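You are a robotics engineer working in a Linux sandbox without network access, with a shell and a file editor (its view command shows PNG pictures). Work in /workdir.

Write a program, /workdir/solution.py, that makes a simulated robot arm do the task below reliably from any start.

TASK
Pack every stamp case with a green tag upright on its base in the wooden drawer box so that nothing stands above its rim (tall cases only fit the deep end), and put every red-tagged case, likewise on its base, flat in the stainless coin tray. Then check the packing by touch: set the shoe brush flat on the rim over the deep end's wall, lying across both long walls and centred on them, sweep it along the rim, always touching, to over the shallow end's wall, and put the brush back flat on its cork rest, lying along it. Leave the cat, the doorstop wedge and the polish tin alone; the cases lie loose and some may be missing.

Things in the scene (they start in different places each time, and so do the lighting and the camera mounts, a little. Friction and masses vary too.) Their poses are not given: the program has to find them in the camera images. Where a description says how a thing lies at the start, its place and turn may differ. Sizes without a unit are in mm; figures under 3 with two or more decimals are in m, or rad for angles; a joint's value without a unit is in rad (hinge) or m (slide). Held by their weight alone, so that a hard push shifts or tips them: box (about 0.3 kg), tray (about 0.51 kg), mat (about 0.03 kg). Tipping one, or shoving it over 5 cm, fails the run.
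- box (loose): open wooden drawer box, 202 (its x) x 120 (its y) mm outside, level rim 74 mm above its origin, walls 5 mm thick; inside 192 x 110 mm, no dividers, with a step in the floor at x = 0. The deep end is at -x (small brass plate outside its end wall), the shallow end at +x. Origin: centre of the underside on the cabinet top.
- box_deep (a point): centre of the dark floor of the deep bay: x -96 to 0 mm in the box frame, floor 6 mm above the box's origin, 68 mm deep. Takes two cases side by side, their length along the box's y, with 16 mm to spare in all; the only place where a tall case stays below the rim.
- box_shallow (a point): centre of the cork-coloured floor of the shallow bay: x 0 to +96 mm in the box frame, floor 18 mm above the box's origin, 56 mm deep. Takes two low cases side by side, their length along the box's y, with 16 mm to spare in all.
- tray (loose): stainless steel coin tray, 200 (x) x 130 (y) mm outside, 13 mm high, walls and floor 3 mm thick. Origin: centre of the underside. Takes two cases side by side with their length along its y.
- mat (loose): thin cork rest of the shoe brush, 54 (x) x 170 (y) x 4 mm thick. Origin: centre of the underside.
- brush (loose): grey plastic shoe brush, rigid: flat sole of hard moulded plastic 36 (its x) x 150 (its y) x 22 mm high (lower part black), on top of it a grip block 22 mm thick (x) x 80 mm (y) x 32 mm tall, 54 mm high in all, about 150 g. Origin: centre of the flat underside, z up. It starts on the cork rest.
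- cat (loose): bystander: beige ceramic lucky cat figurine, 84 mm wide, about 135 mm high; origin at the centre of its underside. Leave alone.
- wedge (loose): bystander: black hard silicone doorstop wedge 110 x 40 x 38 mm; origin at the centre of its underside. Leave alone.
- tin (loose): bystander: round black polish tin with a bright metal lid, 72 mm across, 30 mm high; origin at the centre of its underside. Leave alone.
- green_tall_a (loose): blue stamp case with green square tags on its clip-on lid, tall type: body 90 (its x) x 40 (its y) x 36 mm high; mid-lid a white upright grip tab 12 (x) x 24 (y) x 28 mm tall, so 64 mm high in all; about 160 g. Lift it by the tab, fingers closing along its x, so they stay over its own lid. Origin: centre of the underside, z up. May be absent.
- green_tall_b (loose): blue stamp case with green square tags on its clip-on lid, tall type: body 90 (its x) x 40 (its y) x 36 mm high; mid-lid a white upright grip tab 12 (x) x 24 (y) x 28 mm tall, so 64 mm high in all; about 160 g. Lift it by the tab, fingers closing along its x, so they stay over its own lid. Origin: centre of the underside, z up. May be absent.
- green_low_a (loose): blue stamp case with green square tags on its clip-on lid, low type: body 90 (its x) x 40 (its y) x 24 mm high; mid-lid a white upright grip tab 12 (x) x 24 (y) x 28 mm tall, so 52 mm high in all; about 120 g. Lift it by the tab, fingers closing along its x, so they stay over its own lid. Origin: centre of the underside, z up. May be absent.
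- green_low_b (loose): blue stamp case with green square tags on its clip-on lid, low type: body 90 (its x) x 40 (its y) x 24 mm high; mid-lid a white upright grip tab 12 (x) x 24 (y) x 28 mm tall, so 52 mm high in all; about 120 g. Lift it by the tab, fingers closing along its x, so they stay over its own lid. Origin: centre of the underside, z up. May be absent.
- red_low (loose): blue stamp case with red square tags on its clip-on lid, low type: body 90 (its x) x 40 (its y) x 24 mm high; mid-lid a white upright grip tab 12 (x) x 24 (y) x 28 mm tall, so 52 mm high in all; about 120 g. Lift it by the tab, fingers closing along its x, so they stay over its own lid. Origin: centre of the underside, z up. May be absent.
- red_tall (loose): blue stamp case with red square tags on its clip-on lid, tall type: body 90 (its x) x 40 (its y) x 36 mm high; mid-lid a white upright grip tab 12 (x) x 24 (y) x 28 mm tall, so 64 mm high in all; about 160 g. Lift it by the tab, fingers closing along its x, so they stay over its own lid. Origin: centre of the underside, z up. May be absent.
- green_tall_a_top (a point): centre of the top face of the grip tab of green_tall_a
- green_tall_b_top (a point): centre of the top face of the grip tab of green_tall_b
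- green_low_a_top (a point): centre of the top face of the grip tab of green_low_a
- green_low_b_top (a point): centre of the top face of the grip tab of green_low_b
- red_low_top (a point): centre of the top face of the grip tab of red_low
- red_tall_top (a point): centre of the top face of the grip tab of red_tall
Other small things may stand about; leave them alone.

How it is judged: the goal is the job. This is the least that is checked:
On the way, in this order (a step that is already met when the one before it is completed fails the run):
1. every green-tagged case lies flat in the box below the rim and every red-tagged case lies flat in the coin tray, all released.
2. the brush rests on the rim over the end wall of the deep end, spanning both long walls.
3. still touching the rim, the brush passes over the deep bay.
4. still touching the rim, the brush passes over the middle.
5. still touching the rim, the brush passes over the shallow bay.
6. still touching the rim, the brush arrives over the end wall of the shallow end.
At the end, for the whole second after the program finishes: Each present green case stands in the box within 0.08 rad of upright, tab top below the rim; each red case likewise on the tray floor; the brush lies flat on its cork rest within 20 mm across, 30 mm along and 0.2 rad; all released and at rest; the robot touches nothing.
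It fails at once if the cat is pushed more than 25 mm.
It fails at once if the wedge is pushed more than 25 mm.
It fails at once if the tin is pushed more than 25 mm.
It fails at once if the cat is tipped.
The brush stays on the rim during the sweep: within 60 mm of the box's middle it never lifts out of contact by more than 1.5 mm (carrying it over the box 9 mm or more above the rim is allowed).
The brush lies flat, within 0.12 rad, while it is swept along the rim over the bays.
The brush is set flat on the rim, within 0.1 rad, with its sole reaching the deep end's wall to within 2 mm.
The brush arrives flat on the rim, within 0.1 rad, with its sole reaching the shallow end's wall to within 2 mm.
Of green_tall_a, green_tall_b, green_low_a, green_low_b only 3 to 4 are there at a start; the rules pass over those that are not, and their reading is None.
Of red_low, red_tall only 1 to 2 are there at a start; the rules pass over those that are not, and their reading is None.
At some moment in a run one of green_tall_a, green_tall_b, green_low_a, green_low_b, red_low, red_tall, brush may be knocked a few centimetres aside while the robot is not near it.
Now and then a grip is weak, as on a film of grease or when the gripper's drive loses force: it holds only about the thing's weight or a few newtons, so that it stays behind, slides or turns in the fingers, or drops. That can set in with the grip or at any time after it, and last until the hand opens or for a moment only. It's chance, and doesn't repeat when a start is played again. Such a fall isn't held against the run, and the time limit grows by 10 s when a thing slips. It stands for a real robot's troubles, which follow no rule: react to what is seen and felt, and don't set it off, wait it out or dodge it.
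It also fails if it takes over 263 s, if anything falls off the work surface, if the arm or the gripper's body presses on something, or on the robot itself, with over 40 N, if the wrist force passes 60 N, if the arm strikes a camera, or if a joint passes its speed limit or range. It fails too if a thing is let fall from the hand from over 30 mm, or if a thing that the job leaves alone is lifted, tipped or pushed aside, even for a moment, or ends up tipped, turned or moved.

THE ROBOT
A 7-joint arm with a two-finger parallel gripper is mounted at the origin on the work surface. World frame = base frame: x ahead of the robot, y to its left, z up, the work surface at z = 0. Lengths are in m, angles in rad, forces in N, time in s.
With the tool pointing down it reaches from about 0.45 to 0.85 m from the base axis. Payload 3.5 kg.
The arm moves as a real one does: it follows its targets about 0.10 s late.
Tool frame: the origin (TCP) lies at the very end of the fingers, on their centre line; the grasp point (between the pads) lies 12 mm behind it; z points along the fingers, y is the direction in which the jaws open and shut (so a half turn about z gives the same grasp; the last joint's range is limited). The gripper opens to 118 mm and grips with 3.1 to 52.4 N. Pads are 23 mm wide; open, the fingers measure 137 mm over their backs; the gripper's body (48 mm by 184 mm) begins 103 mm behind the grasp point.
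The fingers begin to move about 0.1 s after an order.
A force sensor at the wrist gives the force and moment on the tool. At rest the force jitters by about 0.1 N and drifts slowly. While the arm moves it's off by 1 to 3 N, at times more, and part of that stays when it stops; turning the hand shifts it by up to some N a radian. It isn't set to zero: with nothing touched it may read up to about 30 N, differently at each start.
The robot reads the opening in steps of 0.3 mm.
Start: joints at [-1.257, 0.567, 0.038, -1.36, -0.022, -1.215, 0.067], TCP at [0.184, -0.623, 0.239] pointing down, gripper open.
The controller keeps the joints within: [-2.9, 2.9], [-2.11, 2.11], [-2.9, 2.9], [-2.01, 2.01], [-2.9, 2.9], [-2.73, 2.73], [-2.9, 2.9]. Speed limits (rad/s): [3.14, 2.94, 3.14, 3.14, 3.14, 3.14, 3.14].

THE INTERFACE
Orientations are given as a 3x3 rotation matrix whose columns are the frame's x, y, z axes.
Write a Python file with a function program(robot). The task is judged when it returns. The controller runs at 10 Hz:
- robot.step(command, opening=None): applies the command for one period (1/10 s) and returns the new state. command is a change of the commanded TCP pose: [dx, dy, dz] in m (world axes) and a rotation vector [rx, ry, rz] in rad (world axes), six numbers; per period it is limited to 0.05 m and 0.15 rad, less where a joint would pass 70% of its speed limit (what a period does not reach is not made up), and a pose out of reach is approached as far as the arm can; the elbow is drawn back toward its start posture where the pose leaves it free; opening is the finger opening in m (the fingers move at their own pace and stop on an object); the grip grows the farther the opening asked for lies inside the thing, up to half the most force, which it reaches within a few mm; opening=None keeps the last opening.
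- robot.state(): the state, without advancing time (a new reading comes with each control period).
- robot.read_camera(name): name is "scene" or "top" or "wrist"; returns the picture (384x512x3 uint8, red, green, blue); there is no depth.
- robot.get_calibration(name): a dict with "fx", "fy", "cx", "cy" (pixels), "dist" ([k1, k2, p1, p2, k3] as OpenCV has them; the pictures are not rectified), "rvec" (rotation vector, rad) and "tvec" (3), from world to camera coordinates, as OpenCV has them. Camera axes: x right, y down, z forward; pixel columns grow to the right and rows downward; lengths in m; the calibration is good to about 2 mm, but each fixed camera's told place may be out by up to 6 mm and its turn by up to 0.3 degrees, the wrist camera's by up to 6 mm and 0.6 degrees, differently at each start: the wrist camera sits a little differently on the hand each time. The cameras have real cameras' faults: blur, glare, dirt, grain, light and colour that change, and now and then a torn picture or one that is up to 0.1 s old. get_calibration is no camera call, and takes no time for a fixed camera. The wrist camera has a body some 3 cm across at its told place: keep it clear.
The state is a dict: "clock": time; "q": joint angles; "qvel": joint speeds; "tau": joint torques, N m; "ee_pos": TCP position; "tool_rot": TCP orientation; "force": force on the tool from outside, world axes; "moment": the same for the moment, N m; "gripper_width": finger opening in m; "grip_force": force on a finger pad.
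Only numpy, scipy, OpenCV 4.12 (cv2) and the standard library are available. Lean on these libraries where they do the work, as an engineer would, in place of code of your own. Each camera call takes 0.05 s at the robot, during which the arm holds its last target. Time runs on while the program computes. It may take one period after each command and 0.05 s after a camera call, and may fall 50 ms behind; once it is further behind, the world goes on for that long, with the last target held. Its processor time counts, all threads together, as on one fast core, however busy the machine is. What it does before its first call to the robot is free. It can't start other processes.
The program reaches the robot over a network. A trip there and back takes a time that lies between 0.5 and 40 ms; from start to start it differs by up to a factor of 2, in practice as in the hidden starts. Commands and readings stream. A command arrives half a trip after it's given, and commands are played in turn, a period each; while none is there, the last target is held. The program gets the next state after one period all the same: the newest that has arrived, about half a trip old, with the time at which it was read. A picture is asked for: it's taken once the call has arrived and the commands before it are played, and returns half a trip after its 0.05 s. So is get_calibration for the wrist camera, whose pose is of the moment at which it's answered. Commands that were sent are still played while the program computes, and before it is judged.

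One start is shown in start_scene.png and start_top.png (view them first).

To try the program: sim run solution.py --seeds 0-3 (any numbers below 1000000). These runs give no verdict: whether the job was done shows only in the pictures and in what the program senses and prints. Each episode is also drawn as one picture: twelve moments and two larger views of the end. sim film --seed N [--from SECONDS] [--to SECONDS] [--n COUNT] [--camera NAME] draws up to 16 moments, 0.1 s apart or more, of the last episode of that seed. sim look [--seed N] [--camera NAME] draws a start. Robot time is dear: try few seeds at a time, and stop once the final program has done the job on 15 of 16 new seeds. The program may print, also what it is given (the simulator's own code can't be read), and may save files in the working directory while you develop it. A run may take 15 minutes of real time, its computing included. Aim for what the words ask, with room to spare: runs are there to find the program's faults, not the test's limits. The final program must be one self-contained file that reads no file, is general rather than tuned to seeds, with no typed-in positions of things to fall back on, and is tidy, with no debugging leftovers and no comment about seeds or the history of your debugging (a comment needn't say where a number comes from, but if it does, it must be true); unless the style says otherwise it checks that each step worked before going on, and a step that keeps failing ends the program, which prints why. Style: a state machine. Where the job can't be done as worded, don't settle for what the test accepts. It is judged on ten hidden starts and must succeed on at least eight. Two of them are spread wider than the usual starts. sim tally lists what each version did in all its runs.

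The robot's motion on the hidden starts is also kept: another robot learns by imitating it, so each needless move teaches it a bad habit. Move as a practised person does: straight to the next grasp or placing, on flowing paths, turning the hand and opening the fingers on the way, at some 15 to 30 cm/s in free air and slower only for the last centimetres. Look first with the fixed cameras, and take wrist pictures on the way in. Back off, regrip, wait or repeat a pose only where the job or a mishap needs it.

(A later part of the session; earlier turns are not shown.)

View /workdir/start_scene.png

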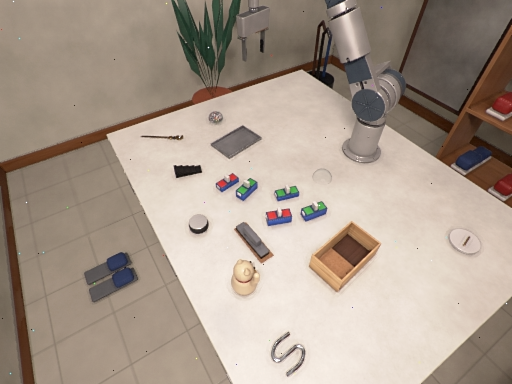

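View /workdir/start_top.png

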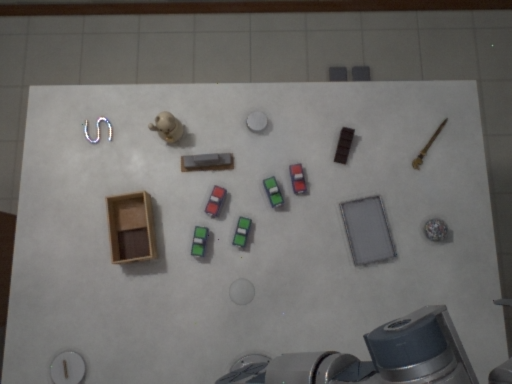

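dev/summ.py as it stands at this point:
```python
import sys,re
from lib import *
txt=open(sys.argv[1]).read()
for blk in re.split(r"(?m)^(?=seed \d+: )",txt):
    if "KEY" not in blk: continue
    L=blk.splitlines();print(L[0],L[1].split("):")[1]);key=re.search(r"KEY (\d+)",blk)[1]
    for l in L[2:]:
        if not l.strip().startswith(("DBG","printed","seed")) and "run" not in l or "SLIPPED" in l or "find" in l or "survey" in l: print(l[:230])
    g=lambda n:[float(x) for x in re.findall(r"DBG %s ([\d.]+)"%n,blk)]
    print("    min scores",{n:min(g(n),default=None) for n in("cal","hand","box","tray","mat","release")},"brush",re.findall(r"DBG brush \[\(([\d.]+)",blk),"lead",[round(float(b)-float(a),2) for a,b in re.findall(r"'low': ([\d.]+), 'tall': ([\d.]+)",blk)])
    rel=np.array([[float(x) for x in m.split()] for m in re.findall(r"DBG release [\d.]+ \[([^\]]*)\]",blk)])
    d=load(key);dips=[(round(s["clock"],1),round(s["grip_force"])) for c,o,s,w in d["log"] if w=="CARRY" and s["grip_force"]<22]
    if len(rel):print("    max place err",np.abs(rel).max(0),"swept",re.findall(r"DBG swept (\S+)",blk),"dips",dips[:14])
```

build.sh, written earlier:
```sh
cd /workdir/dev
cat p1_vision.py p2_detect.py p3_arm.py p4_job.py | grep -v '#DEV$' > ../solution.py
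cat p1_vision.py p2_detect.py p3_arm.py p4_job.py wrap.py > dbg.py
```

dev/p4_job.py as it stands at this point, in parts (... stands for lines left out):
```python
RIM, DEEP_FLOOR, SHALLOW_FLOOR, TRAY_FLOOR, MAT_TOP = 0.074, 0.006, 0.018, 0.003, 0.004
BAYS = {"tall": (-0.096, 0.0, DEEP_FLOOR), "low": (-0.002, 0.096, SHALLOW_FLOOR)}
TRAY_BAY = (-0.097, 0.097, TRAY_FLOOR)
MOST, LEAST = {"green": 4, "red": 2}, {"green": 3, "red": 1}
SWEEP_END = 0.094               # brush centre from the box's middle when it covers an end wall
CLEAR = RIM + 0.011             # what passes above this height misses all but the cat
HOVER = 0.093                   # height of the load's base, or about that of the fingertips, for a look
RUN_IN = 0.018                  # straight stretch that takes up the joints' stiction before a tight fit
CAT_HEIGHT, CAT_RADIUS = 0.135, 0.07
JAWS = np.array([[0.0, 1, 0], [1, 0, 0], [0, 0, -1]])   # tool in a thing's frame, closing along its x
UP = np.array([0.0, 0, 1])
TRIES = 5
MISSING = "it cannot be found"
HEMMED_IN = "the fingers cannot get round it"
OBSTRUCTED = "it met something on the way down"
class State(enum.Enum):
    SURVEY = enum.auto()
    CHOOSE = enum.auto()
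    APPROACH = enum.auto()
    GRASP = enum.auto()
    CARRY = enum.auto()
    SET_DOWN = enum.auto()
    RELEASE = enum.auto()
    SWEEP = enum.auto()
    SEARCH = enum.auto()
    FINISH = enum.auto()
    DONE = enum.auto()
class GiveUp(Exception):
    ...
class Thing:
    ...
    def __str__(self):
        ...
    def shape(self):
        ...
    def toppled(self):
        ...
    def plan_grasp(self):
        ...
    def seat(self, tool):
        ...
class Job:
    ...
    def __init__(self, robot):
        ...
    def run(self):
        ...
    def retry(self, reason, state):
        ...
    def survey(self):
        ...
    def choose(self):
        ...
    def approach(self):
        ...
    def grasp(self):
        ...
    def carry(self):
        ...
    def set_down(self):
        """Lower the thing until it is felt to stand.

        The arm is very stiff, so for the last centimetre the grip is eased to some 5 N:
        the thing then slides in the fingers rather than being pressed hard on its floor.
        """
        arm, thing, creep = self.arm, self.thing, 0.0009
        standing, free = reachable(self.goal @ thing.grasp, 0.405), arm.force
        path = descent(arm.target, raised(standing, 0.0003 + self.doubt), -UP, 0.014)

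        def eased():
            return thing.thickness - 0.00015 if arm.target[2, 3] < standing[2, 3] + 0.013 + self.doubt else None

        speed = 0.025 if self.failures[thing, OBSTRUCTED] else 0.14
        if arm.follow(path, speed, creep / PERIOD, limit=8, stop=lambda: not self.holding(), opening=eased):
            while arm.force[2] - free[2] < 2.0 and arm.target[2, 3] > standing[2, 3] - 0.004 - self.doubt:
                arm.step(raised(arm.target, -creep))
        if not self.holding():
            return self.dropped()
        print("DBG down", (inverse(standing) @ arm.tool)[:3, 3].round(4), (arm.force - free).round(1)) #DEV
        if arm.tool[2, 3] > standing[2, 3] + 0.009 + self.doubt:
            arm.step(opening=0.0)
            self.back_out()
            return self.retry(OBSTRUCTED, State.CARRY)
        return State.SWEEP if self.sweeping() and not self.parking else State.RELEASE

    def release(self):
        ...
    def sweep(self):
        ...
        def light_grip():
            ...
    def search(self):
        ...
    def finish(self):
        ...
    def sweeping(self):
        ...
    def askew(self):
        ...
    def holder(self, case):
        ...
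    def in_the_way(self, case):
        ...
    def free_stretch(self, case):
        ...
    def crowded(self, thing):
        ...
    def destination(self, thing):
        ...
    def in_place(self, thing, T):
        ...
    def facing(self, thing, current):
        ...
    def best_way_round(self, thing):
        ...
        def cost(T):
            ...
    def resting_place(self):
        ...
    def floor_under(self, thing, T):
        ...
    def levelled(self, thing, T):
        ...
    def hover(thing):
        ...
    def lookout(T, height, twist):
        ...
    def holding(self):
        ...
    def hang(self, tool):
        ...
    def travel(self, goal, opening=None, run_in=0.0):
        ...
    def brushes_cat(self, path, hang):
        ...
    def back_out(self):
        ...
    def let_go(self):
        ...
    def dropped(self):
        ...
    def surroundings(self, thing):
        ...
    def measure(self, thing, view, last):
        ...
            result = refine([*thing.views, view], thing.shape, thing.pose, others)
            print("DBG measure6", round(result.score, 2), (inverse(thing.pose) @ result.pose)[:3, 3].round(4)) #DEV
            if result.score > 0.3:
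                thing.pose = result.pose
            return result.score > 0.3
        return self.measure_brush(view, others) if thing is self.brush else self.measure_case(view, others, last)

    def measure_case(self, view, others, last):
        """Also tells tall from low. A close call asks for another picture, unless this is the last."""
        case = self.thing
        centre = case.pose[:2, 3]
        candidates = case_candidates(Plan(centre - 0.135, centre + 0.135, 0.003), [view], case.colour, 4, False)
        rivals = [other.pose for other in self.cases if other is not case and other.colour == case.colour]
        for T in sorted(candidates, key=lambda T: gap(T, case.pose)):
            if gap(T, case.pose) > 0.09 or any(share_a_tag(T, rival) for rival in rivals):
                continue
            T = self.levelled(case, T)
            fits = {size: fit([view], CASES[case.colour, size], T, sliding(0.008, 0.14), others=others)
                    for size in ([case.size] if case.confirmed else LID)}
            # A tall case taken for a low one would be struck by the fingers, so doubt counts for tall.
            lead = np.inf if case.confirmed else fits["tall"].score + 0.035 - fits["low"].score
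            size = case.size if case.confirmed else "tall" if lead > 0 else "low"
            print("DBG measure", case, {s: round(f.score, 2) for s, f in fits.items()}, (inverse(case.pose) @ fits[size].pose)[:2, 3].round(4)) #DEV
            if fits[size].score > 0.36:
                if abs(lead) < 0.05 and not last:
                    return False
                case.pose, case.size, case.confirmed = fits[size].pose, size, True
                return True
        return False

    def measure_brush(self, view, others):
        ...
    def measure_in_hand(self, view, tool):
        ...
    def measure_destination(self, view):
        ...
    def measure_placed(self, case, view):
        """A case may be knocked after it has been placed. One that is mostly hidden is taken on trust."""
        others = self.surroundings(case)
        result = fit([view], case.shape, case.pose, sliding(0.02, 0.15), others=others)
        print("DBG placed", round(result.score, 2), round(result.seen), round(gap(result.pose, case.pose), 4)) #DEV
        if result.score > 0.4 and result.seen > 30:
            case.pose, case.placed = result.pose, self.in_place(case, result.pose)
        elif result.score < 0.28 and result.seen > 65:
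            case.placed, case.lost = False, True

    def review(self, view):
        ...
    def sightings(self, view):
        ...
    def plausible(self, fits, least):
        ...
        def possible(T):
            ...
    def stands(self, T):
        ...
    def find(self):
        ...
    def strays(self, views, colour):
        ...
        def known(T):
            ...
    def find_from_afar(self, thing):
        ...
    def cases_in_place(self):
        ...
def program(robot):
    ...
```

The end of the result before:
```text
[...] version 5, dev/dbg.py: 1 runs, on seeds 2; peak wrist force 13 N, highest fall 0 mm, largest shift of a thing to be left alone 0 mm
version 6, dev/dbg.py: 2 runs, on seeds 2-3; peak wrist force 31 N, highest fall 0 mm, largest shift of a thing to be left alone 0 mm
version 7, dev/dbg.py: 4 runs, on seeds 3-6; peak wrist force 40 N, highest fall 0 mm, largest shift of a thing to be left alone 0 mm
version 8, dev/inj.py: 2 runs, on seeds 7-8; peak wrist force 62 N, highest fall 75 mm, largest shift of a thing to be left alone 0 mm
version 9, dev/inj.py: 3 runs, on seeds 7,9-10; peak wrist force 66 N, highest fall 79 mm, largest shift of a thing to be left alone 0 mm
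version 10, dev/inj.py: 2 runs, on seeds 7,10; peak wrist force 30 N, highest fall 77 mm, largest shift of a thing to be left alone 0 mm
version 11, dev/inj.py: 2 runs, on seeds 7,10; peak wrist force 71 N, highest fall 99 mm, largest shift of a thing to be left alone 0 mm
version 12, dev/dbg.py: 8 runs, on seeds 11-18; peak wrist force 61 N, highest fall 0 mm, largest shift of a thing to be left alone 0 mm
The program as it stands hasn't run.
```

```bash
cd /workdir && sed -n 300,550p dev/p4_job.py
```

```text
            if arm.grip < 1.5:
                break
            arm.step(opening=light_grip() if period > 1 else None)
        x, y, _ = apply(inverse(self.box), (arm.target @ inverse(brush.grasp))[:3, 3])
        end = pose(arm.target[:3, 3] + self.box[:3, :3] @ (SWEEP_END - x, -y, -0.001), (self.goal @ brush.grasp)[:3, :3])
        if not arm.follow(line(arm.target, end), 0.11, limit=8, opening=light_grip):
            # Something stands above the rim: put the brush back and look at the cases.
            for case in self.cases:
                if case.colour == "green":
                    case.placed, case.lost = False, True
        arm.step()
        arm.step(opening=0.0)
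        view, tool = arm.look()
        brush.pose = tool @ inverse(brush.grasp)
        brush.pose = self.origin = flat(*brush.pose[:2, 3], RIM, yaw_of(brush.pose))
        self.doubt = 0.0
        brush.grasp = inverse(brush.pose) @ tool
        self.measure_destination(view)
        short = SWEEP_END - apply(inverse(self.box), brush.pose[:3, 3])[0]
        print("DBG swept", round(short, 4), round(arm.grip, 1)) #DEV
        if not self.holding():
            return self.dropped()
        if not self.sweeping():
            return self.retry("something stands above the rim", State.CARRY)
        if short > 0.008:
            return self.retry("the box has moved along with the sweep", State.SWEEP)
        self.swept = True
        return State.CARRY

    def search(self):
        """Find a thing that has been dropped or knocked, however it lies now."""
        arm, thing = self.arm, self.thing
        misses = self.failures[thing, MISSING]
        twist = np.clip(wrist_turn(arm.target), -1.9, 1.9) if misses < 2 else 0
        above = self.lookout(thing.pose, (0.125, 0.17, 0.17, 0.25, 0.25)[misses], twist)
        if misses or gap(above, arm.target) > 0.05 or arm.target[2, 3] < HOVER or arm.width < 0.01 or arm.target[2, 2] > -0.98:
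            self.travel(above, 0.045)
        if not self.find():
            if not thing.confirmed and misses:
                self.cases.remove(thing)
                return State.CHOOSE
            if misses:
                self.find_from_afar(thing)
            return self.retry(MISSING, State.SEARCH)
        thing.lost, thing.confirmed, thing.boxed = False, True, over(thing.pose, self.box, 0.1, 0.06)
        thing.placed = self.in_place(thing, thing.pose) and not self.sweeping()
        return State.CHOOSE if thing.placed else State.APPROACH

    def finish(self):
        """Lift the hand clear and take a last look."""
        self.back_out()
        if self.measure(self.brush, self.arm.look()[0], True) and not self.in_place(self.brush, self.brush.pose):
            self.brush.placed = False
            return self.retry("it is not on its rest", State.CHOOSE)
        self.thing = None
        if not self.cases_in_place():
            return self.retry("a case is out of place", State.CHOOSE)
        for colour, least in LEAST.items():
            if sum(case.colour == colour for case in self.cases) < least:
                raise GiveUp(f"fewer {colour} cases were found than there must be")
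        return State.DONE

    # ---- places ------------------------------------------------------------

    def sweeping(self):
        return self.thing is self.brush and not self.swept and all(case.placed for case in self.cases)

    def askew(self):
        """Whether the thing sits too crookedly in the fingers to be put in its place."""
        return -self.thing.grasp[2, 2] < np.cos(0.4)

    def holder(self, case):
        """The box or the tray, and the case's bay in it: both ends along x, and the floor."""
        return (self.box, BAYS[case.size]) if case.colour == "green" else (self.tray, TRAY_BAY)

    def in_the_way(self, case):
        return not case.placed and (over(case.pose, self.box, 0.105, 0.065) or over(case.pose, self.tray, 0.105, 0.075))

    def free_stretch(self, case):
        """The widest stretch of the case's bay that is free, and the cases that stand in the bay."""
        holder, (low, high, _) = self.holder(case)
        spans = {}
        for other in self.cases:
            if other is not case and other.placed and other.colour == case.colour:
                x = apply(inverse(holder) @ other.pose, other.shape.corners)[:, 0]
                if x.max() > low and x.min() < high:
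                    spans[other] = x.min(), x.max()
        ends = [low, *itertools.chain(*sorted(spans.values())), high]
        stretch = max(zip(ends[::2], ends[1::2]), key=lambda pair: pair[1] - pair[0])
        return stretch, [other for other in spans if low < np.mean(spans[other]) < high]

    def crowded(self, thing):
        """Whether a case has to be moved before this one can go in; such a case counts as not placed."""
        if thing is self.brush:
            return False
        (low, high), neighbours = self.free_stretch(thing)
        if high - low < 0.047 and len(neighbours) == 1:
            neighbours[0].placed = False
        elif high - low < 0.043:
            raise GiveUp(f"there is no room for the {thing}")
        holder, _ = self.holder(thing)
        return not self.in_the_way(thing) and any(
            self.in_the_way(case) and gap(case.pose, holder) < 0.13 for case in self.cases if case is not thing)

    def destination(self, thing):
        """Where the thing is to stand; either way round will do."""
        if thing is self.brush:
            return self.box @ flat(-SWEEP_END, 0, RIM) if self.sweeping() else raised(self.mat, MAT_TOP)
        holder, (_, _, floor) = self.holder(thing)
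        (low, high), neighbours = self.free_stretch(thing)
        x = (low + high) / 2
        if not neighbours:
            # The first of two goes to the far side, where the wrist camera sees it past the second.
            x += np.copysign((high - low - 0.08) / 6 + 0.02, holder[:2, 0] @ holder[:2, 3])
        return holder @ flat(x, 0, floor, np.pi / 2)

    def in_place(self, thing, T):
        """Whether the thing, at the pose T, stands flat on the floor of its bay or on its rest."""
        if thing is self.brush:
            offset = inverse(raised(self.mat, MAT_TOP)) @ T
            return bool(np.all(np.abs(offset[:3, 3]) < (0.009, 0.012, 0.005)) and tilt_of(T) < 0.07
                        and abs(wrap(yaw_of(offset), np.pi)) < 0.1)
        holder, (low, high, floor) = self.holder(thing)
        x, y, _ = apply(inverse(holder) @ T, thing.shape.corners).T
        slack, side = (0.005, 0.055) if thing.colour == "green" else (0.0, 0.062)
        return bool(x.min() > low - slack and x.max() < high + slack and np.abs(y).max() < side + slack
                    and abs(T[2, 3] - floor) < 0.005 and tilt_of(T) < 0.07)

    def facing(self, thing, current):
        """The thing's destination, the way round that takes less turning from its current pose."""
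        goal = self.destination(thing)
        return min(goal, goal @ HALF_TURN, key=lambda T: turning(current @ thing.grasp, T @ thing.grasp))

    def best_way_round(self, thing):
        """Of the thing's two equivalent poses, the one that takes less turning to fetch and deliver."""
        def cost(T):
            tool = T @ thing.grasp
            return turning(self.arm.target, tool) + turning(tool, self.facing(thing, T) @ thing.grasp)

        return min(thing.pose, thing.pose @ HALF_TURN, key=cost)

    def resting_place(self):
        """A roomy spot on which to put the thing down, with the hand leaning clear of the rest.

        To spare the hand some leaning, a thing held askew is let go on its edge and settles on its base.
        One that was upside down comes to lie on its side, and takes a second round.
        """
        thing = self.thing
        jaws, back = thing.grasp[:3, 1], -thing.grasp[:3, 2]
        angle = np.arccos(np.clip(back[2], -1, 1))
        tip = max(np.clip(angle - 0.65, 0, 0.55), angle - 1.05) * np.copysign(1, np.cross(back, UP) @ jaws)
        on_edge = pose(rotation=turn(jaws * tip))
        on_edge = raised(on_edge, -thing.shape.lowest(on_edge))
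        heading = on_edge[:3, :3] @ (back if self.askew() else thing.grasp[:3, 0])
        obstacles = [(self.box, 0.11), (self.tray, 0.1), (self.mat, 0.07), (self.cat, 0.13)]
        obstacles += [(other.pose, 0.045) for other in (*self.cases, self.brush) if other is not thing]
        options = []
        for spot, side in itertools.product(self.spots, np.linspace(-1.5, 1.5, 7)):
            lean = np.arctan2(spot[1], spot[0]) + side
            T = flat(*spot[:2], 0, lean - np.arctan2(heading[1], heading[0])) @ on_edge
            reach = spot[:2] + np.outer((0, 0.05, 0.1), (np.cos(lean), np.sin(lean)))
            room = min((np.linalg.norm(reach - at[:2, 3], axis=1) + (0, 0.01, 0.04)).min() - radius
                       for at, radius in obstacles if at is not None)
            wrist = np.linalg.norm(spot[:2] + 0.33 * np.array((np.cos(lean), np.sin(lean))))
            turned = wrist_turn(T @ thing.grasp)
            options.append((min(room, 0.09) - max(0, wrist - 0.76) - 0.3 * max(0, abs(turned) - 1.9)
                            - 0.008 * abs(turned - wrist_turn(self.arm.target)), T))
        return max(options, key=lambda option: option[0])[1]

    def floor_under(self, thing, T):
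        """Height of what the thing would stand on, level, at this place."""
        if over(T, self.box, 0.105, 0.06):
            deep = apply(inverse(self.box), T[:3, 3])[0] < -0.02
            return RIM if thing is self.brush else DEEP_FLOOR if deep else SHALLOW_FLOOR
        if over(T, self.tray, 0.1, 0.065):
            return TRAY_FLOOR
        reach = (0.045, 0.16) if thing is self.brush else (0.027, 0.085)
        return MAT_TOP if over(T, self.mat, *reach) else 0.0

    def levelled(self, thing, T):
        """The pose T stood on the floor below it, the same way round as the thing is believed to be."""
        yaw = yaw_of(thing.pose) + wrap(yaw_of(T) - yaw_of(thing.pose), np.pi)
        return flat(*T[:2, 3], self.floor_under(thing, T), yaw)

    # ---- moves -------------------------------------------------------------

    @staticmethod
    def hover(thing):
        tool = thing.pose @ thing.grasp
        return backed_off(tool, max(0.05, (HOVER + 0.003 - tool[2, 3]) / max(0.5, -tool[2, 2])))

    @staticmethod
    def lookout(T, height, twist):
        """A tool pose straight above T, as far as that is within reach."""
        radius = np.linalg.norm(T[:2, 3])
        x, y = T[:2, 3] * np.clip(radius, INNER_REACH - 0.03, 0.8) / radius
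        return tool_at((x, y, height, np.arctan2(y, x) + twist, 0, 0))

    def holding(self):
        return self.arm.width > self.thing.thickness - 0.004

    def hang(self, tool):
        """How far the load reaches below the fingertips."""
        return tool[2, 3] - self.thing.shape.lowest(tool @ inverse(self.thing.grasp)) if self.held else 0.0

    def travel(self, goal, opening=None, run_in=0.0):
        """One flowing move to a pose above the clutter, high enough to miss the cat."""
        arm = self.arm
        hang = max(self.hang(arm.target), self.hang(goal))
        clear = CLEAR + hang
        top = max(goal[2, 3] + run_in + min(0.02 - run_in / 3, 0.2 * gap(goal, arm.target)), arm.target[2, 3], clear)
        path = arch(arm.target, goal, clear, top, run_in)
        while top < CAT_HEIGHT + hang + 0.06 and self.brushes_cat(path, hang):
            top, clear = top + 0.012, clear + 0.008
            path = arch(arm.target, goal, clear, top, run_in)
        arrived = arm.follow(path, stop=lambda: self.held and not self.holding(),
                             opening=lambda: opening if arm.tool[2, 3] > RIM else None)
        if arrived:
            arm.step(opening=opening)
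            if gap(arm.tool, goal) > 0.008 or abs(arm.tool[2, 3] - goal[2, 3]) > 0.005:
                arm.settle(0.004)
        elif not self.held or self.holding():
            self.back_out()
        return arrived

    def brushes_cat(self, path, hang):
        """Whether the fingers or their load would come near the cat below its top."""
        low = path[:, 2] - hang < CAT_HEIGHT + 0.012
        if self.cat is None:
            return low[len(path) // 2:3 * len(path) // 4].any()
        half = np.array((0.015, 0.035))
        if self.held:
            half = np.abs(apply(inverse(self.thing.grasp), self.thing.shape.corners)[:, :2]).max(0)
        to_cat = ((self.cat[0, 3] - path[:, 0]) + 1j * (self.cat[1, 3] - path[:, 1])) * np.exp(-1j * path[:, 3])
        distance = np.linalg.norm((np.abs(np.c_[to_cat.real, to_cat.imag]) - half).clip(0), axis=1)
        return (low & (distance < min(CAT_RADIUS + 0.015, distance[0] - 0.003, distance[-1] - 0.003))).any()

    def back_out(self):
        """Withdraw to above the clutter: straight up with a load, else the way the fingers came."""
        arm = self.arm
        distance = max(0.03, HOVER + self.hang(arm.target) - arm.target[2, 3])
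        goal = raised(arm.target, distance) if self.held else backed_off(arm.target, distance)
        arm.follow(line(arm.target, goal), 0.2, limit=np.inf)

    def let_go(self):
        arm, opening = self.arm, self.thing.thickness + 0.02
        arm.step(raised(arm.target, 0.001), opening)
        for _ in range(6):
            if arm.width > self.thing.thickness + 0.004:
                break
            arm.step()
```

```bash
cd /workdir && python3 - <<'E'
p='dev/p4_job.py'
s=open(p).read()
def rep(a,b):
    global s
    assert s.count(a)==1,(a,s.count(a))
    s=s.replace(a,b)
rep('''        if high - low < 0.047 and len(neighbours) == 1:''','''        if high - low < 0.0455 and len(neighbours) == 1:''')
rep('''        return not self.in_the_way(thing) and any(
            self.in_the_way(case) and gap(case.pose, holder) < 0.13 for case in self.cases if case is not thing)
''','''        return any(self.in_the_way(case) and gap(case.pose, holder) < 0.13 for case in self.cases if case is not thing)
''')
rep('''(0.005, 0.055) if thing.colour == "green" else (0.0, 0.062)''','''(0.005, 0.055) if thing.colour == "green" else (0.002, 0.062)''')
rep('''        path = descent(arm.target, raised(standing, 0.0003 + self.doubt), -UP, 0.014)

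        def eased():
            return thing.thickness - 0.00015 if arm.target[2, 3] < standing[2, 3] + 0.013 + self.doubt else None

        speed = 0.025 if self.failures[thing, OBSTRUCTED] else 0.14
        if''','''        path = descent(arm.target, raised(standing, 0.0003 + self.doubt), -UP, 0.014)
        tight = thing.colour and not self.parking and np.ptp(self.free_stretch(thing)[0]) < 0.048
        speed, last = (0.02, HOVER) if tight or self.failures[thing, OBSTRUCTED] else (0.14, 0.013 + self.doubt)

        def eased():
            return thing.thickness - 0.00015 if arm.target[2, 3] < standing[2, 3] + last else None

        if''')
rep('''        the thing then slides in the fingers rather than being pressed hard on its floor.
''','''        the thing then slides in the fingers rather than being pressed hard on its floor.
        Where it may meet something sooner, the whole way is taken slowly and with that grip.
''')
rep('''        case = self.thing
        centre = case.pose[:2, 3]
        candidates = case_candidates(Plan(centre - 0.135, centre + 0.135, 0.003), [view], case.colour, 4, False)
        rivals = [other.pose for other in self.cases if other is not case and other.colour == case.colour]
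        for T in sorted(candidates, key=lambda T: gap(T, case.pose)):
            if gap(T, case.pose) > 0.09 or any(share_a_tag(T, rival) for rival in rivals):
                continue
            T = self.levelled(case, T)
''','''        case = self.thing
        for T in self.nearby(case, view):
''')
rep('''    def measure_case(self''','''    def nearby(self, case, view):
        """Poses, nearest the case's own first, at which the view shows tags that may be its."""
        centre = case.pose[:2, 3]
        candidates = case_candidates(Plan(centre - 0.135, centre + 0.135, 0.003), [view], case.colour, 4, False)
        rivals = [other.pose for other in self.cases if other is not case and other.colour == case.colour]
        return [self.levelled(case, T) for T in sorted(candidates, key=lambda T: gap(T, case.pose))
                if gap(T, case.pose) < 0.09 and not any(share_a_tag(T, rival) for rival in rivals)]

    def measure_case(self''')
rep('''        result = fit([view], case.shape, case.pose, sliding(0.02, 0.15), others=others)
        print("DBG placed"''','''        result = fit([view], case.shape, case.pose, sliding(0.02, 0.15), others=others)
        if result.score < 0.4 and result.seen > 65:
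            fits = [fit([view], case.shape, T, sliding(0.012, 0.14), others=others) for T in self.nearby(case, view)]
            result = next((f for f in fits if f.score > 0.4), result)
        print("DBG placed"''')
open(p,'w').write(s)
E
sh dev/build.sh && sim run dev/dbg.py --seeds 11,16,18 > logs/v13a.txt 2>&1; cd dev; python3 summ.py ../logs/v13a.txt; tail -5 ../logs/v13a.txt
```

```text
seed 11: ran (66.83 s, 0.87 s of it while the program computed)  {'wrist_N': 13.64, 'joint_speed': 0.52}
    DBG survey [0.52, 0.39, 0.39, 0.73] [('tall', 0.5), ('tall', 0.48), ('low', 0.47), ('low', 0.41), ('low', 0.48), ('tall', 0.46)]
    28.4 s, tall red case: it stayed behind
    Done
    KEY 5309
    min scores {'cal': 0.75, 'hand': 0.55, 'box': 0.41, 'tray': 0.5, 'mat': 0.5, 'release': 0.46} brush ['0.53', '0.55'] lead [0.08, -0.18, -0.15, 0.13, 0.08, -0.16]
    max place err [0.0006 0.0017 0.0006] swept ['0.0011'] dips [(28.1, 10), (28.2, 7), (28.3, 7), (28.4, 0), (37.8, 12)]
seed 16: ran (57.29 s, 0.88 s of it while the program computed)  {'wrist_N': 11.13, 'joint_speed': 0.53}
    DBG survey [0.49, 0.5, 0.35, 0.43] [('low', 0.5), ('tall', 0.48), ('low', 0.47), ('tall', 0.44), ('low', 0.49)]
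    DBG hand 0.58 [-0.      0.0008] 0.65 [-0.0011  0.0001  0.0046] 0.01 SLIPPED
    Done
    KEY 5761
    min scores {'cal': 0.67, 'hand': 0.5, 'box': 0.46, 'tray': 0.5, 'mat': 0.49, 'release': 0.52} brush ['0.57', '0.58'] lead [-0.18, 0.16, 0.12, -0.18, -0.19]
    max place err [0.0007 0.0016 0.0008] swept ['-0.001'] dips [(20.2, 21), (20.3, 19), (20.4, 19)]
seed 18: ran (74.34 s, 0.86 s of it while the program computed)  {'wrist_N': 15.23, 'joint_speed': 0.54}
    DBG survey [0.51, 0.54, 0.38, 0.67] [('low', 0.58), ('tall', 0.57), ('tall', 0.56), ('low', 0.56), ('tall', 0.55), ('low', 0.54)]
    46.3 s, low green case: it has been put down for the moment
    Done
    KEY 0075
    min scores {'cal': 0.57, 'hand': 0.5, 'box': 0.42, 'tray': 0.39, 'mat': 0.48, 'release': 0.44} brush ['0.53', '0.55'] lead [-0.18, 0.13, -0.2, 0.15, 0.13, -0.19]
    max place err [0.0005 0.0008 0.0004] swept ['-0.0017'] dips []
    KEY 0075
seed 11 drawn, picture: /workdir/pics/film_42_11.png
seed 16 drawn, picture: /workdir/pics/film_42_16.png
seed 18 drawn, picture: /workdir/pics/film_42_18.png
3 run
```

```bash
cd /workdir && awk '/seed 18/{f=1} f' logs/v13a.txt | head -90; grep -n "placed" logs/v13a.txt | head -40
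```

View /workdir/pics/film_42_18.png

```text
seed 18: ran (74.34 s, 0.86 s of it while the program computed)
  peaks (forces smoothed over 0.04 s; joint_speed as a share of its limit): {'wrist_N': 15.23, 'joint_speed': 0.54}
  printed:
    DBG matc 0.67 0.38 0.6 [ 0.64 -0.13]
    DBG matc 0.59 0.09 0.5 [ 0.77 -0.25]
    DBG matc 0.49 0.12 0.15 [0.43 0.76]
    DBG survey [0.51, 0.54, 0.38, 0.67] [('low', 0.58), ('tall', 0.57), ('tall', 0.56), ('low', 0.56), ('tall', 0.55), ('low', 0.54)]
    DBG cal 0.57 [ 0.0034 -0.002   0.0038] [0.    0.    0.006]
    DBG measure low green case {'low': 0.67, 'tall': 0.49} [0.0007 0.007 ]
    DBG grasp [ 0.0013  0.0011 -0.0006] 0.0118 26.2
    DBG hand 0.66 [ 0.0002 -0.0018] 0.66 [-0.0019  0.0001  0.0001] 0.0 
    DBG box 0.42 [-0.0007 -0.0105 -0.0009] 0.006
    DBG down [-0.      0.0001  0.0001] [0.8 1.  9.9]
    DBG release 0.53 [-0.      0.0001 -0.0003] [-0.    -0.001 -0.005]
    DBG measure tall green case {'low': 0.55, 'tall': 0.68} [0.0008 0.0063]
    DBG grasp [-0.      0.0001  0.0001] 0.0118 26.2
    DBG hand 0.64 [ 0.0001 -0.0005] 0.64 [-0.0007  0.0001 -0.0001] 0.01 
    DBG box 0.54 [-0.002  -0.003  -0.0006] -0.045
    DBG placed 0.62 89 0.0184
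    DBG down [0.0002 0.0003 0.0001] [0.8 1.5 6.7]
    DBG release 0.51 [ 0.0004  0.0008 -0.0002] [ 0.016 -0.005 -0.   ]
    DBG measure low red case {'low': 0.67, 'tall': 0.47} [ 0.0078 -0.0019]
    DBG grasp [ 0.      0.0004 -0.0006] 0.0118 26.2
    DBG hand 0.62 [ 0.0002 -0.0001] 0.62 [-0.0001  0.0002 -0.0001] 0.0 
    DBG tray 0.39 [-0.0045 -0.0054 -0.0001] 0.006
    DBG down [0.0002 0.0004 0.0001] [-2.1 -0.8 13.4]
    DBG release 0.57 [ 0.      0.0002 -0.0002] [ 0.001  0.001 -0.003]
    DBG measure tall red case {'low': 0.53, 'tall': 0.68} [ 0.0019 -0.0062]
    DBG grasp [-0.0005  0.0002 -0.0002] 0.0118 26.2
    DBG hand 0.65 [0.0002 0.0001] 0.65 [0.0001 0.0002 0.    ] 0.0 
    DBG tray 0.46 [-0.0079  0.0017  0.0003] 0.001
    DBG placed 0.64 92 0.0008
    DBG down [-0.0001  0.0005 -0.0001] [-0.7 -0.9  5.3]
    DBG release 0.58 [0.     0.0003 0.    ] [ 0.002 -0.001  0.   ]
    DBG measure tall green case {'low': 0.54, 'tall': 0.67} [0.0033 0.0034]
    DBG grasp [-0.0001  0.0008  0.0011] 0.0118 26.2
    DBG hand 0.65 [ 0.    -0.001] 0.65 [-0.0009  0.0001 -0.0008] 0.01 
    DBG box 0.57 [ 0.0005  0.0014 -0.0006] 0.0
    DBG placed 0.61 99 0.0015
    DBG placed 0.55 102 0.0005
    DBG down [0.0005 0.0005 0.0006] [ 0.1  1.4 13.6]
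    DBG release 0.44 [ 0.0005  0.0005 -0.0004] [ 0.001 -0.003 -0.003]
    DBG measure low green case {'low': 0.66, 'tall': 0.47} [0.0033 0.0016]
    DBG grasp [-0.0002  0.0005  0.0008] 0.0118 26.2
    DBG down [ 0.0005 -0.0001 -0.0002] [-2.   0.9 12.2]
    46.3 s, low green case: it has been put down for the moment
    DBG measure low green case {'low': 0.65} [0.0023 0.0011]
    DBG grasp [-0.0007 -0.0003  0.002 ] 0.0118 26.2
    DBG hand 0.64 [ 0.0002 -0.0008] 0.64 [-0.0008  0.0002 -0.0002] 0.0 
    DBG box 0.42 [ 0.0002 -0.0026 -0.0009] -0.006
    DBG placed 0.45 37 0.0022
    DBG placed 0.0 0 0.0
    DBG down [0.0002 0.0004 0.0003] [-1.5  2.4  9.9]
    DBG release 0.51 [ 0.0003  0.0004 -0.0004] [-0.001 -0.002 -0.005]
    DBG measure low green case {'low': 0.67} [0.0012 0.0003]
    DBG grasp [ 0.0002  0.0002 -0.0005] 0.0118 26.2
    DBG hand 0.66 [ 0.0001 -0.0006] 0.66 [-0.0007  0.0001 -0.0004] 0.01 
    DBG box 0.45 [-0.0006  0.0001 -0.0011] -0.002
    DBG placed 0.63 92 0.0002
    DBG placed 0.0 0 0.0069
    DBG placed 0.45 36 0.0021
    DBG down [-0.0002  0.0003  0.0002] [-0.5  2.1 10.5]
    DBG release 0.49 [ 0.0002 -0.0006 -0.0002] [-0.005 -0.    -0.002]
    DBG brush [(0.53, 0.001), (0.61, 0.194), (0.53, 0.001)] 0.09
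    DBG mat 0.48 [-0.0023 -0.0061]
    DBG grasp [0.0001 0.0009 0.002 ] 0.0218 26.2
    DBG hand 0.5 [ 0.0004 -0.0012] 0.51 [-0.0019  0.0005 -0.0025] 0.02 
    DBG box 0.49 [ 0.0006  0.0028 -0.0012] 0.001
    DBG placed 0.61 79 0.0027
    DBG placed 0.52 73 0.0025
    DBG placed 0.35 32 0.003
    DBG placed 0.52 92 0.002
    DBG down [0.0012 0.0007 0.0001] [-1.5  0.5  7.8]
    DBG box 0.53 [-0.0001 -0.0026 -0.0002] 0.0
    DBG placed 0.5 48 0.0021
    DBG placed 0.48 83 0.0023
    DBG placed 0.46 79 0.0002
    DBG placed 0.47 92 0.0021
    DBG swept -0.0017 26.2
    DBG hand 0.65 [-0.     0.001] 0.66 [ 0.0005  0.0003 -0.0031] 0.02 
    DBG mat 0.53 [-0.0018 -0.0002  0.0001] -0.005
    DBG down [ 0.0004 -0.0004  0.0002] [-0.9  1.2 12.3]
    DBG release 0.44 [-0.0004 -0.0002  0.0001] [ 0.007  0.006 -0.006]
    DBG brush [(0.55, 0.001), (0.12, 0.029), (0.21, 0.033)] 0.01
    Done
    KEY 0075
seed 11 drawn, picture: /workdir/pics/film_42_11.png
seed 16 drawn, picture: /workdir/pics/film_42_16.png
seed 18 drawn, picture: /workdir/pics/film_42_18.png
3 run
19:    DBG placed 0.6 42 0.0022
35:    DBG placed 0.7 99 0.0352
42:    DBG placed 0.54 102 0.0016
43:    DBG placed 0.66 87 0.0013
50:    DBG placed 0.0 0 0.0
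51:    DBG placed 0.62 37 0.0025
52:    DBG placed 0.61 89 0.0012
60:    DBG placed 0.53 81 0.0012
61:    DBG placed 0.36 54 0.0019
62:    DBG placed 0.53 82 0.0024
63:    DBG placed 0.63 74 0.0021
66:    DBG placed 0.48 77 0.0029
67:    DBG placed 0.61 79 0.0008
68:    DBG placed 0.49 75 0.0029
69:    DBG placed 0.39 37 0.0073
96:    DBG placed 0.68 92 0.0011
103:    DBG placed 0.63 102 0.0009
104:    DBG placed 0.66 88 0.0012
111:    DBG placed 0.0 0 0.0102
112:    DBG placed 0.65 89 0.0023
113:    DBG placed 0.64 36 0.0016
127:    DBG placed 0.57 75 0.0029
128:    DBG placed 0.6 77 0.0013
129:    DBG placed 0.67 79 0.0033
130:    DBG placed 0.36 39 0.0138
133:    DBG placed 0.65 73 0.0025
134:    DBG placed 0.58 80 0.0026
135:    DBG placed 0.64 53 0.0024
136:    DBG placed 0.65 74 0.0005
163:    DBG placed 0.62 89 0.0184
176:    DBG placed 0.64 92 0.0008
183:    DBG placed 0.61 99 0.0015
184:    DBG placed 0.55 102 0.0005
195:    DBG placed 0.45 37 0.0022
196:    DBG placed 0.0 0 0.0
203:    DBG placed 0.63 92 0.0002
204:    DBG placed 0.0 0 0.0069
205:    DBG placed 0.45 36 0.0021
213:    DBG placed 0.61 79 0.0027
214:    DBG placed 0.52 73 0.0025
```

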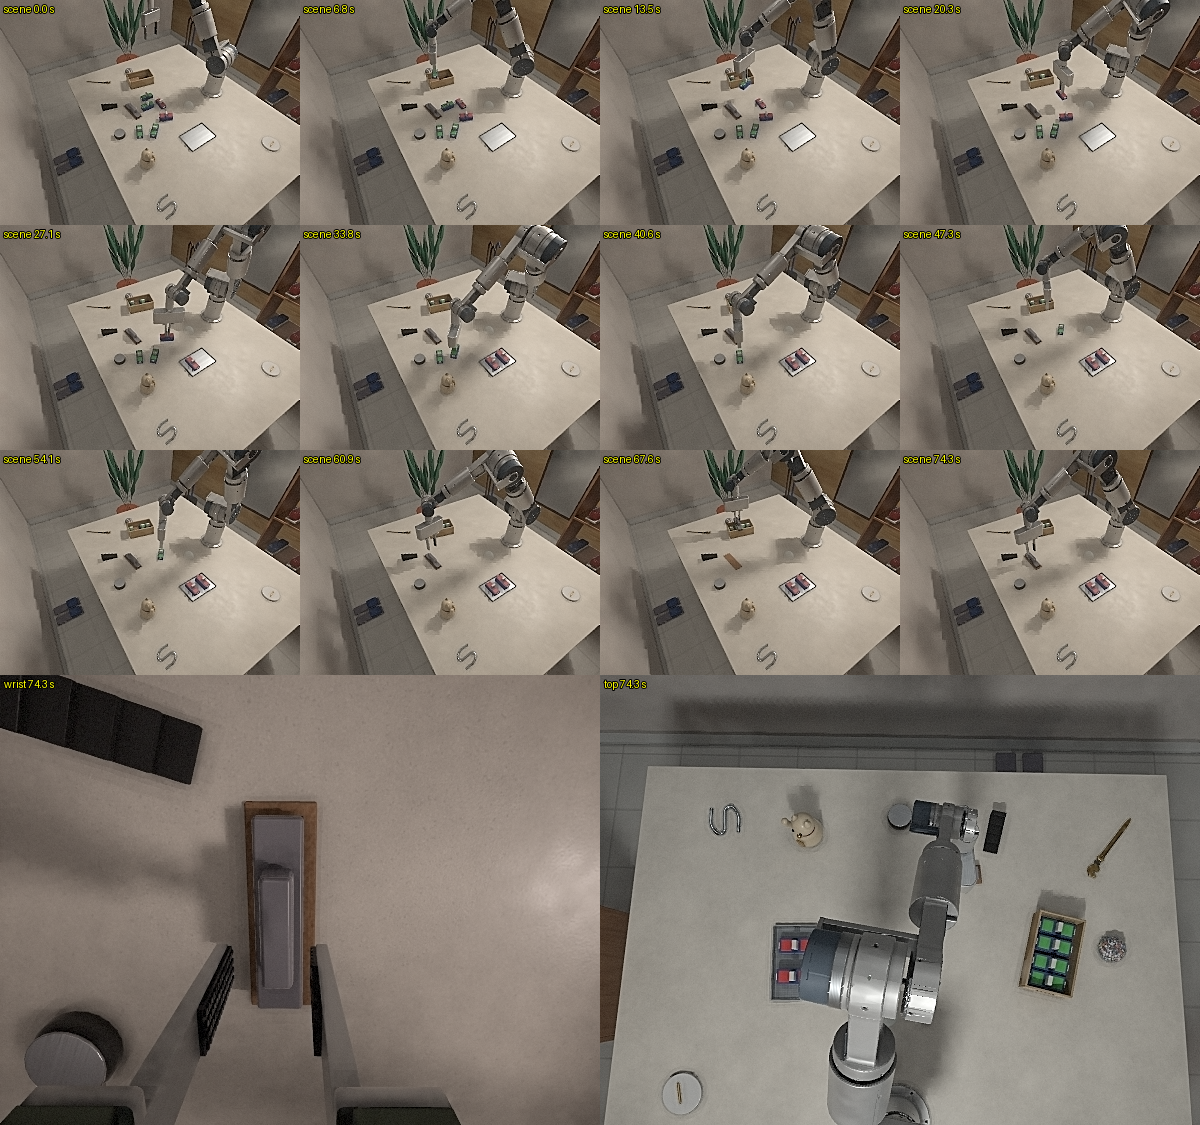

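```bash
cd /workdir && grep -h "DBG brush" logs/*.txt | sort | uniq | tail -50; cat dev/t8.py; cat dev/lib.py
```

```text
    DBG brush [(0.04, 0.02), (0.45, 0.077), (0.45, 0.077)] 0.05
    DBG brush [(0.1, 0.015), (0.08, 0.174), (0.09, 0.033)] 0.02
    DBG brush [(0.13, 0.016), (0.05, 0.177), (0.04, 0.179)] 0.08
    DBG brush [(0.43, 0.004), (0.43, 0.004), (0.43, 0.003)] 0.2
    DBG brush [(0.46, 0.001), (0.46, 0.001), (0.17, 0.035)] 0.02
    DBG brush [(0.52, 0.005), (0.52, 0.004), (0.06, 0.135)] 0.06
    DBG brush [(0.53, 0.001), (0.61, 0.194), (0.53, 0.001)] 0.09
    DBG brush [(0.53, 0.005), (0.53, 0.005), (0.08, 0.12)] 0.06
    DBG brush [(0.53, 0.006), (0.16, 0.042), (0.13, 0.172)] 0.1
    DBG brush [(0.53, 0.01), (0.53, 0.01), (0.22, 0.045)] 0.01
    DBG brush [(0.54, 0.001), (0.54, 0.001), (0.05, 0.156)] 0.07
    DBG brush [(0.54, 0.003), (0.54, 0.003), (0.03, 0.194)] 0.02
    DBG brush [(0.55, 0.001), (0.12, 0.029), (0.21, 0.033)] 0.01
    DBG brush [(0.55, 0.001), (0.55, 0.001), (0.23, 0.016)] 0.07
    DBG brush [(0.55, 0.003), (0.07, 0.191), (0.55, 0.003)] 0.07
    DBG brush [(0.55, 0.013), (0.55, 0.013), (0.06, 0.146)] 0.05
    DBG brush [(0.56, 0.001), (0.07, 0.167), (0.27, 0.018)] 0.07
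    DBG brush [(0.56, 0.004), (0.56, 0.004), (0.18, 0.021)] 0.03
    DBG brush [(0.57, 0.0), (0.57, 0.0), (0.06, 0.194)] 0.02
    DBG brush [(0.57, 0.004), (0.57, 0.004), (0.04, 0.143)] 0.07
    DBG brush [(0.57, 0.009), (0.57, 0.009), (0.07, 0.055)] 0.01
    DBG brush [(0.58, 0.0), (0.24, 0.019), (0.58, 0.0)] 0.05
    DBG brush [(0.58, 0.0), (0.58, 0.0), (0.06, 0.134)] 0.04
    DBG brush [(0.58, 0.001), (0.58, 0.001), (0.03, 0.117)] 0.07
    DBG brush [(0.59, 0.011), (0.07, 0.194), (0.07, 0.159)] 0.07
    DBG brush [(0.6, 0.009), (0.6, 0.009), (0.12, 0.154)] 0.02
    DBG brush [(0.61, 0.0), (0.61, 0.0), (0.08, 0.16)] 0.05
    DBG brush [(0.62, 0.003), (0.22, 0.168), (0.62, 0.003)] 0.03
    DBG brush [(0.64, 0.001), (0.2, 0.176), (0.64, 0.001)] 0.06
    DBG brush [(0.65, 0.007), (0.65, 0.007), (0.14, 0.022)] 0.01
from lib import *
o=[]
for a in sys.argv[1:]:
    key,t0,t1=a.split(":");d=load(key)
    for i,p in enumerate(d["pics"]):
        if p[0]=="wrist" and float(t0)<=p[2]["clock"]<=float(t1):
            sn=[x for x in d["snaps"] if x[1]>i];j=job_at(d,sn[0][1] if sn and sn[0][1]<len(d["pics"]) else i)
            if sn: th=[Thing(**t) for t in sn[0][3]["things"]];k=[x for x in d["snaps"] if x[1]<=i][-1][3]["i"];it=[(th[k].shape,th[k].pose)]
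            else: it=[]
            im=draw(wview(d,i),it,2)[100:700,212:852];cv2.putText(im,f"{key} {p[2]['clock']:.1f} {p[3]}",(5,20),0,.7,(0,0,255),2);o.append(im)
sheet(o,3)
import pickle,time
exec(open("/workdir/dev/p1_vision.py").read()+"".join(open(f"/workdir/dev/{n}.py").read() for n in("p2_detect","p3_arm","p4_job")))
np.set_printoptions(precision=4,suppress=True,linewidth=160)
def draw(view,items,k=2,gain=170):
    im=cv2.resize((view.image*gain).clip(0,255).astype(np.uint8)[...,::-1],None,fx=k,fy=k,interpolation=cv2.INTER_CUBIC).copy()
    for sh,T in items:
        e=Edges(view,sh,T,[],1,np.eye(4))
        if len(e.weight):
            for p in e.pixels: cv2.circle(im,tuple(((p+.5)*k-.5).round().astype(int)),0 if k<3 else 1,(0,255,255),-1)
    return im
def xyy(T): return np.r_[T[:3,3],yaw_of(T)]
def load(key):
    d=pickle.load(open(f"/workdir/data/r{key}.pkl","rb"));d["snaps"]=[(n,i,t,pickle.loads(b)) for n,i,t,b in d["snaps"]];return d
def wview(d,i):
    n,im,s,w=d["pics"][i];T=pose(s["ee_pos"],s["tool_rot"]);return View(im,d["cal"]["wrist"],T@d["mount"],[(hand_shape(s["gripper_width"]),T)])
def sheet(ims,n=3,name="w"):
    ims=list(ims);ims+=[ims[0]*0]*(-len(ims)%n);cv2.imwrite(f"/workdir/pics/{name}.png",np.vstack([np.hstack(ims[k:k+n]) for k in range(0,len(ims),n)]))
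import sys,types
_m=types.ModuleType("program");_m.View=View;sys.modules["program"]=_m
_m.Shape=Shape
class FakeArm:
    def __init__(s,T): s.target=s.tool=T
def job_at(d,i):
    sn=[x for x in d["snaps"] if x[1]<=i][-1][3];j=Job.__new__(Job);j.checked=False
    for k in "box tray mat cat swept".split(): setattr(j,k,sn[k])
    th=[Thing(**t) for t in sn["things"]];j.cases,j.brush=th[:-1],th[-1];j.thing=th[sn["i"]] if sn["i"] is not None else None
    s=d["pics"][i][2];j.arm=FakeArm(pose(s["ee_pos"],s["tool_rot"]));return j
np.set_printoptions(legacy="1.25")
```

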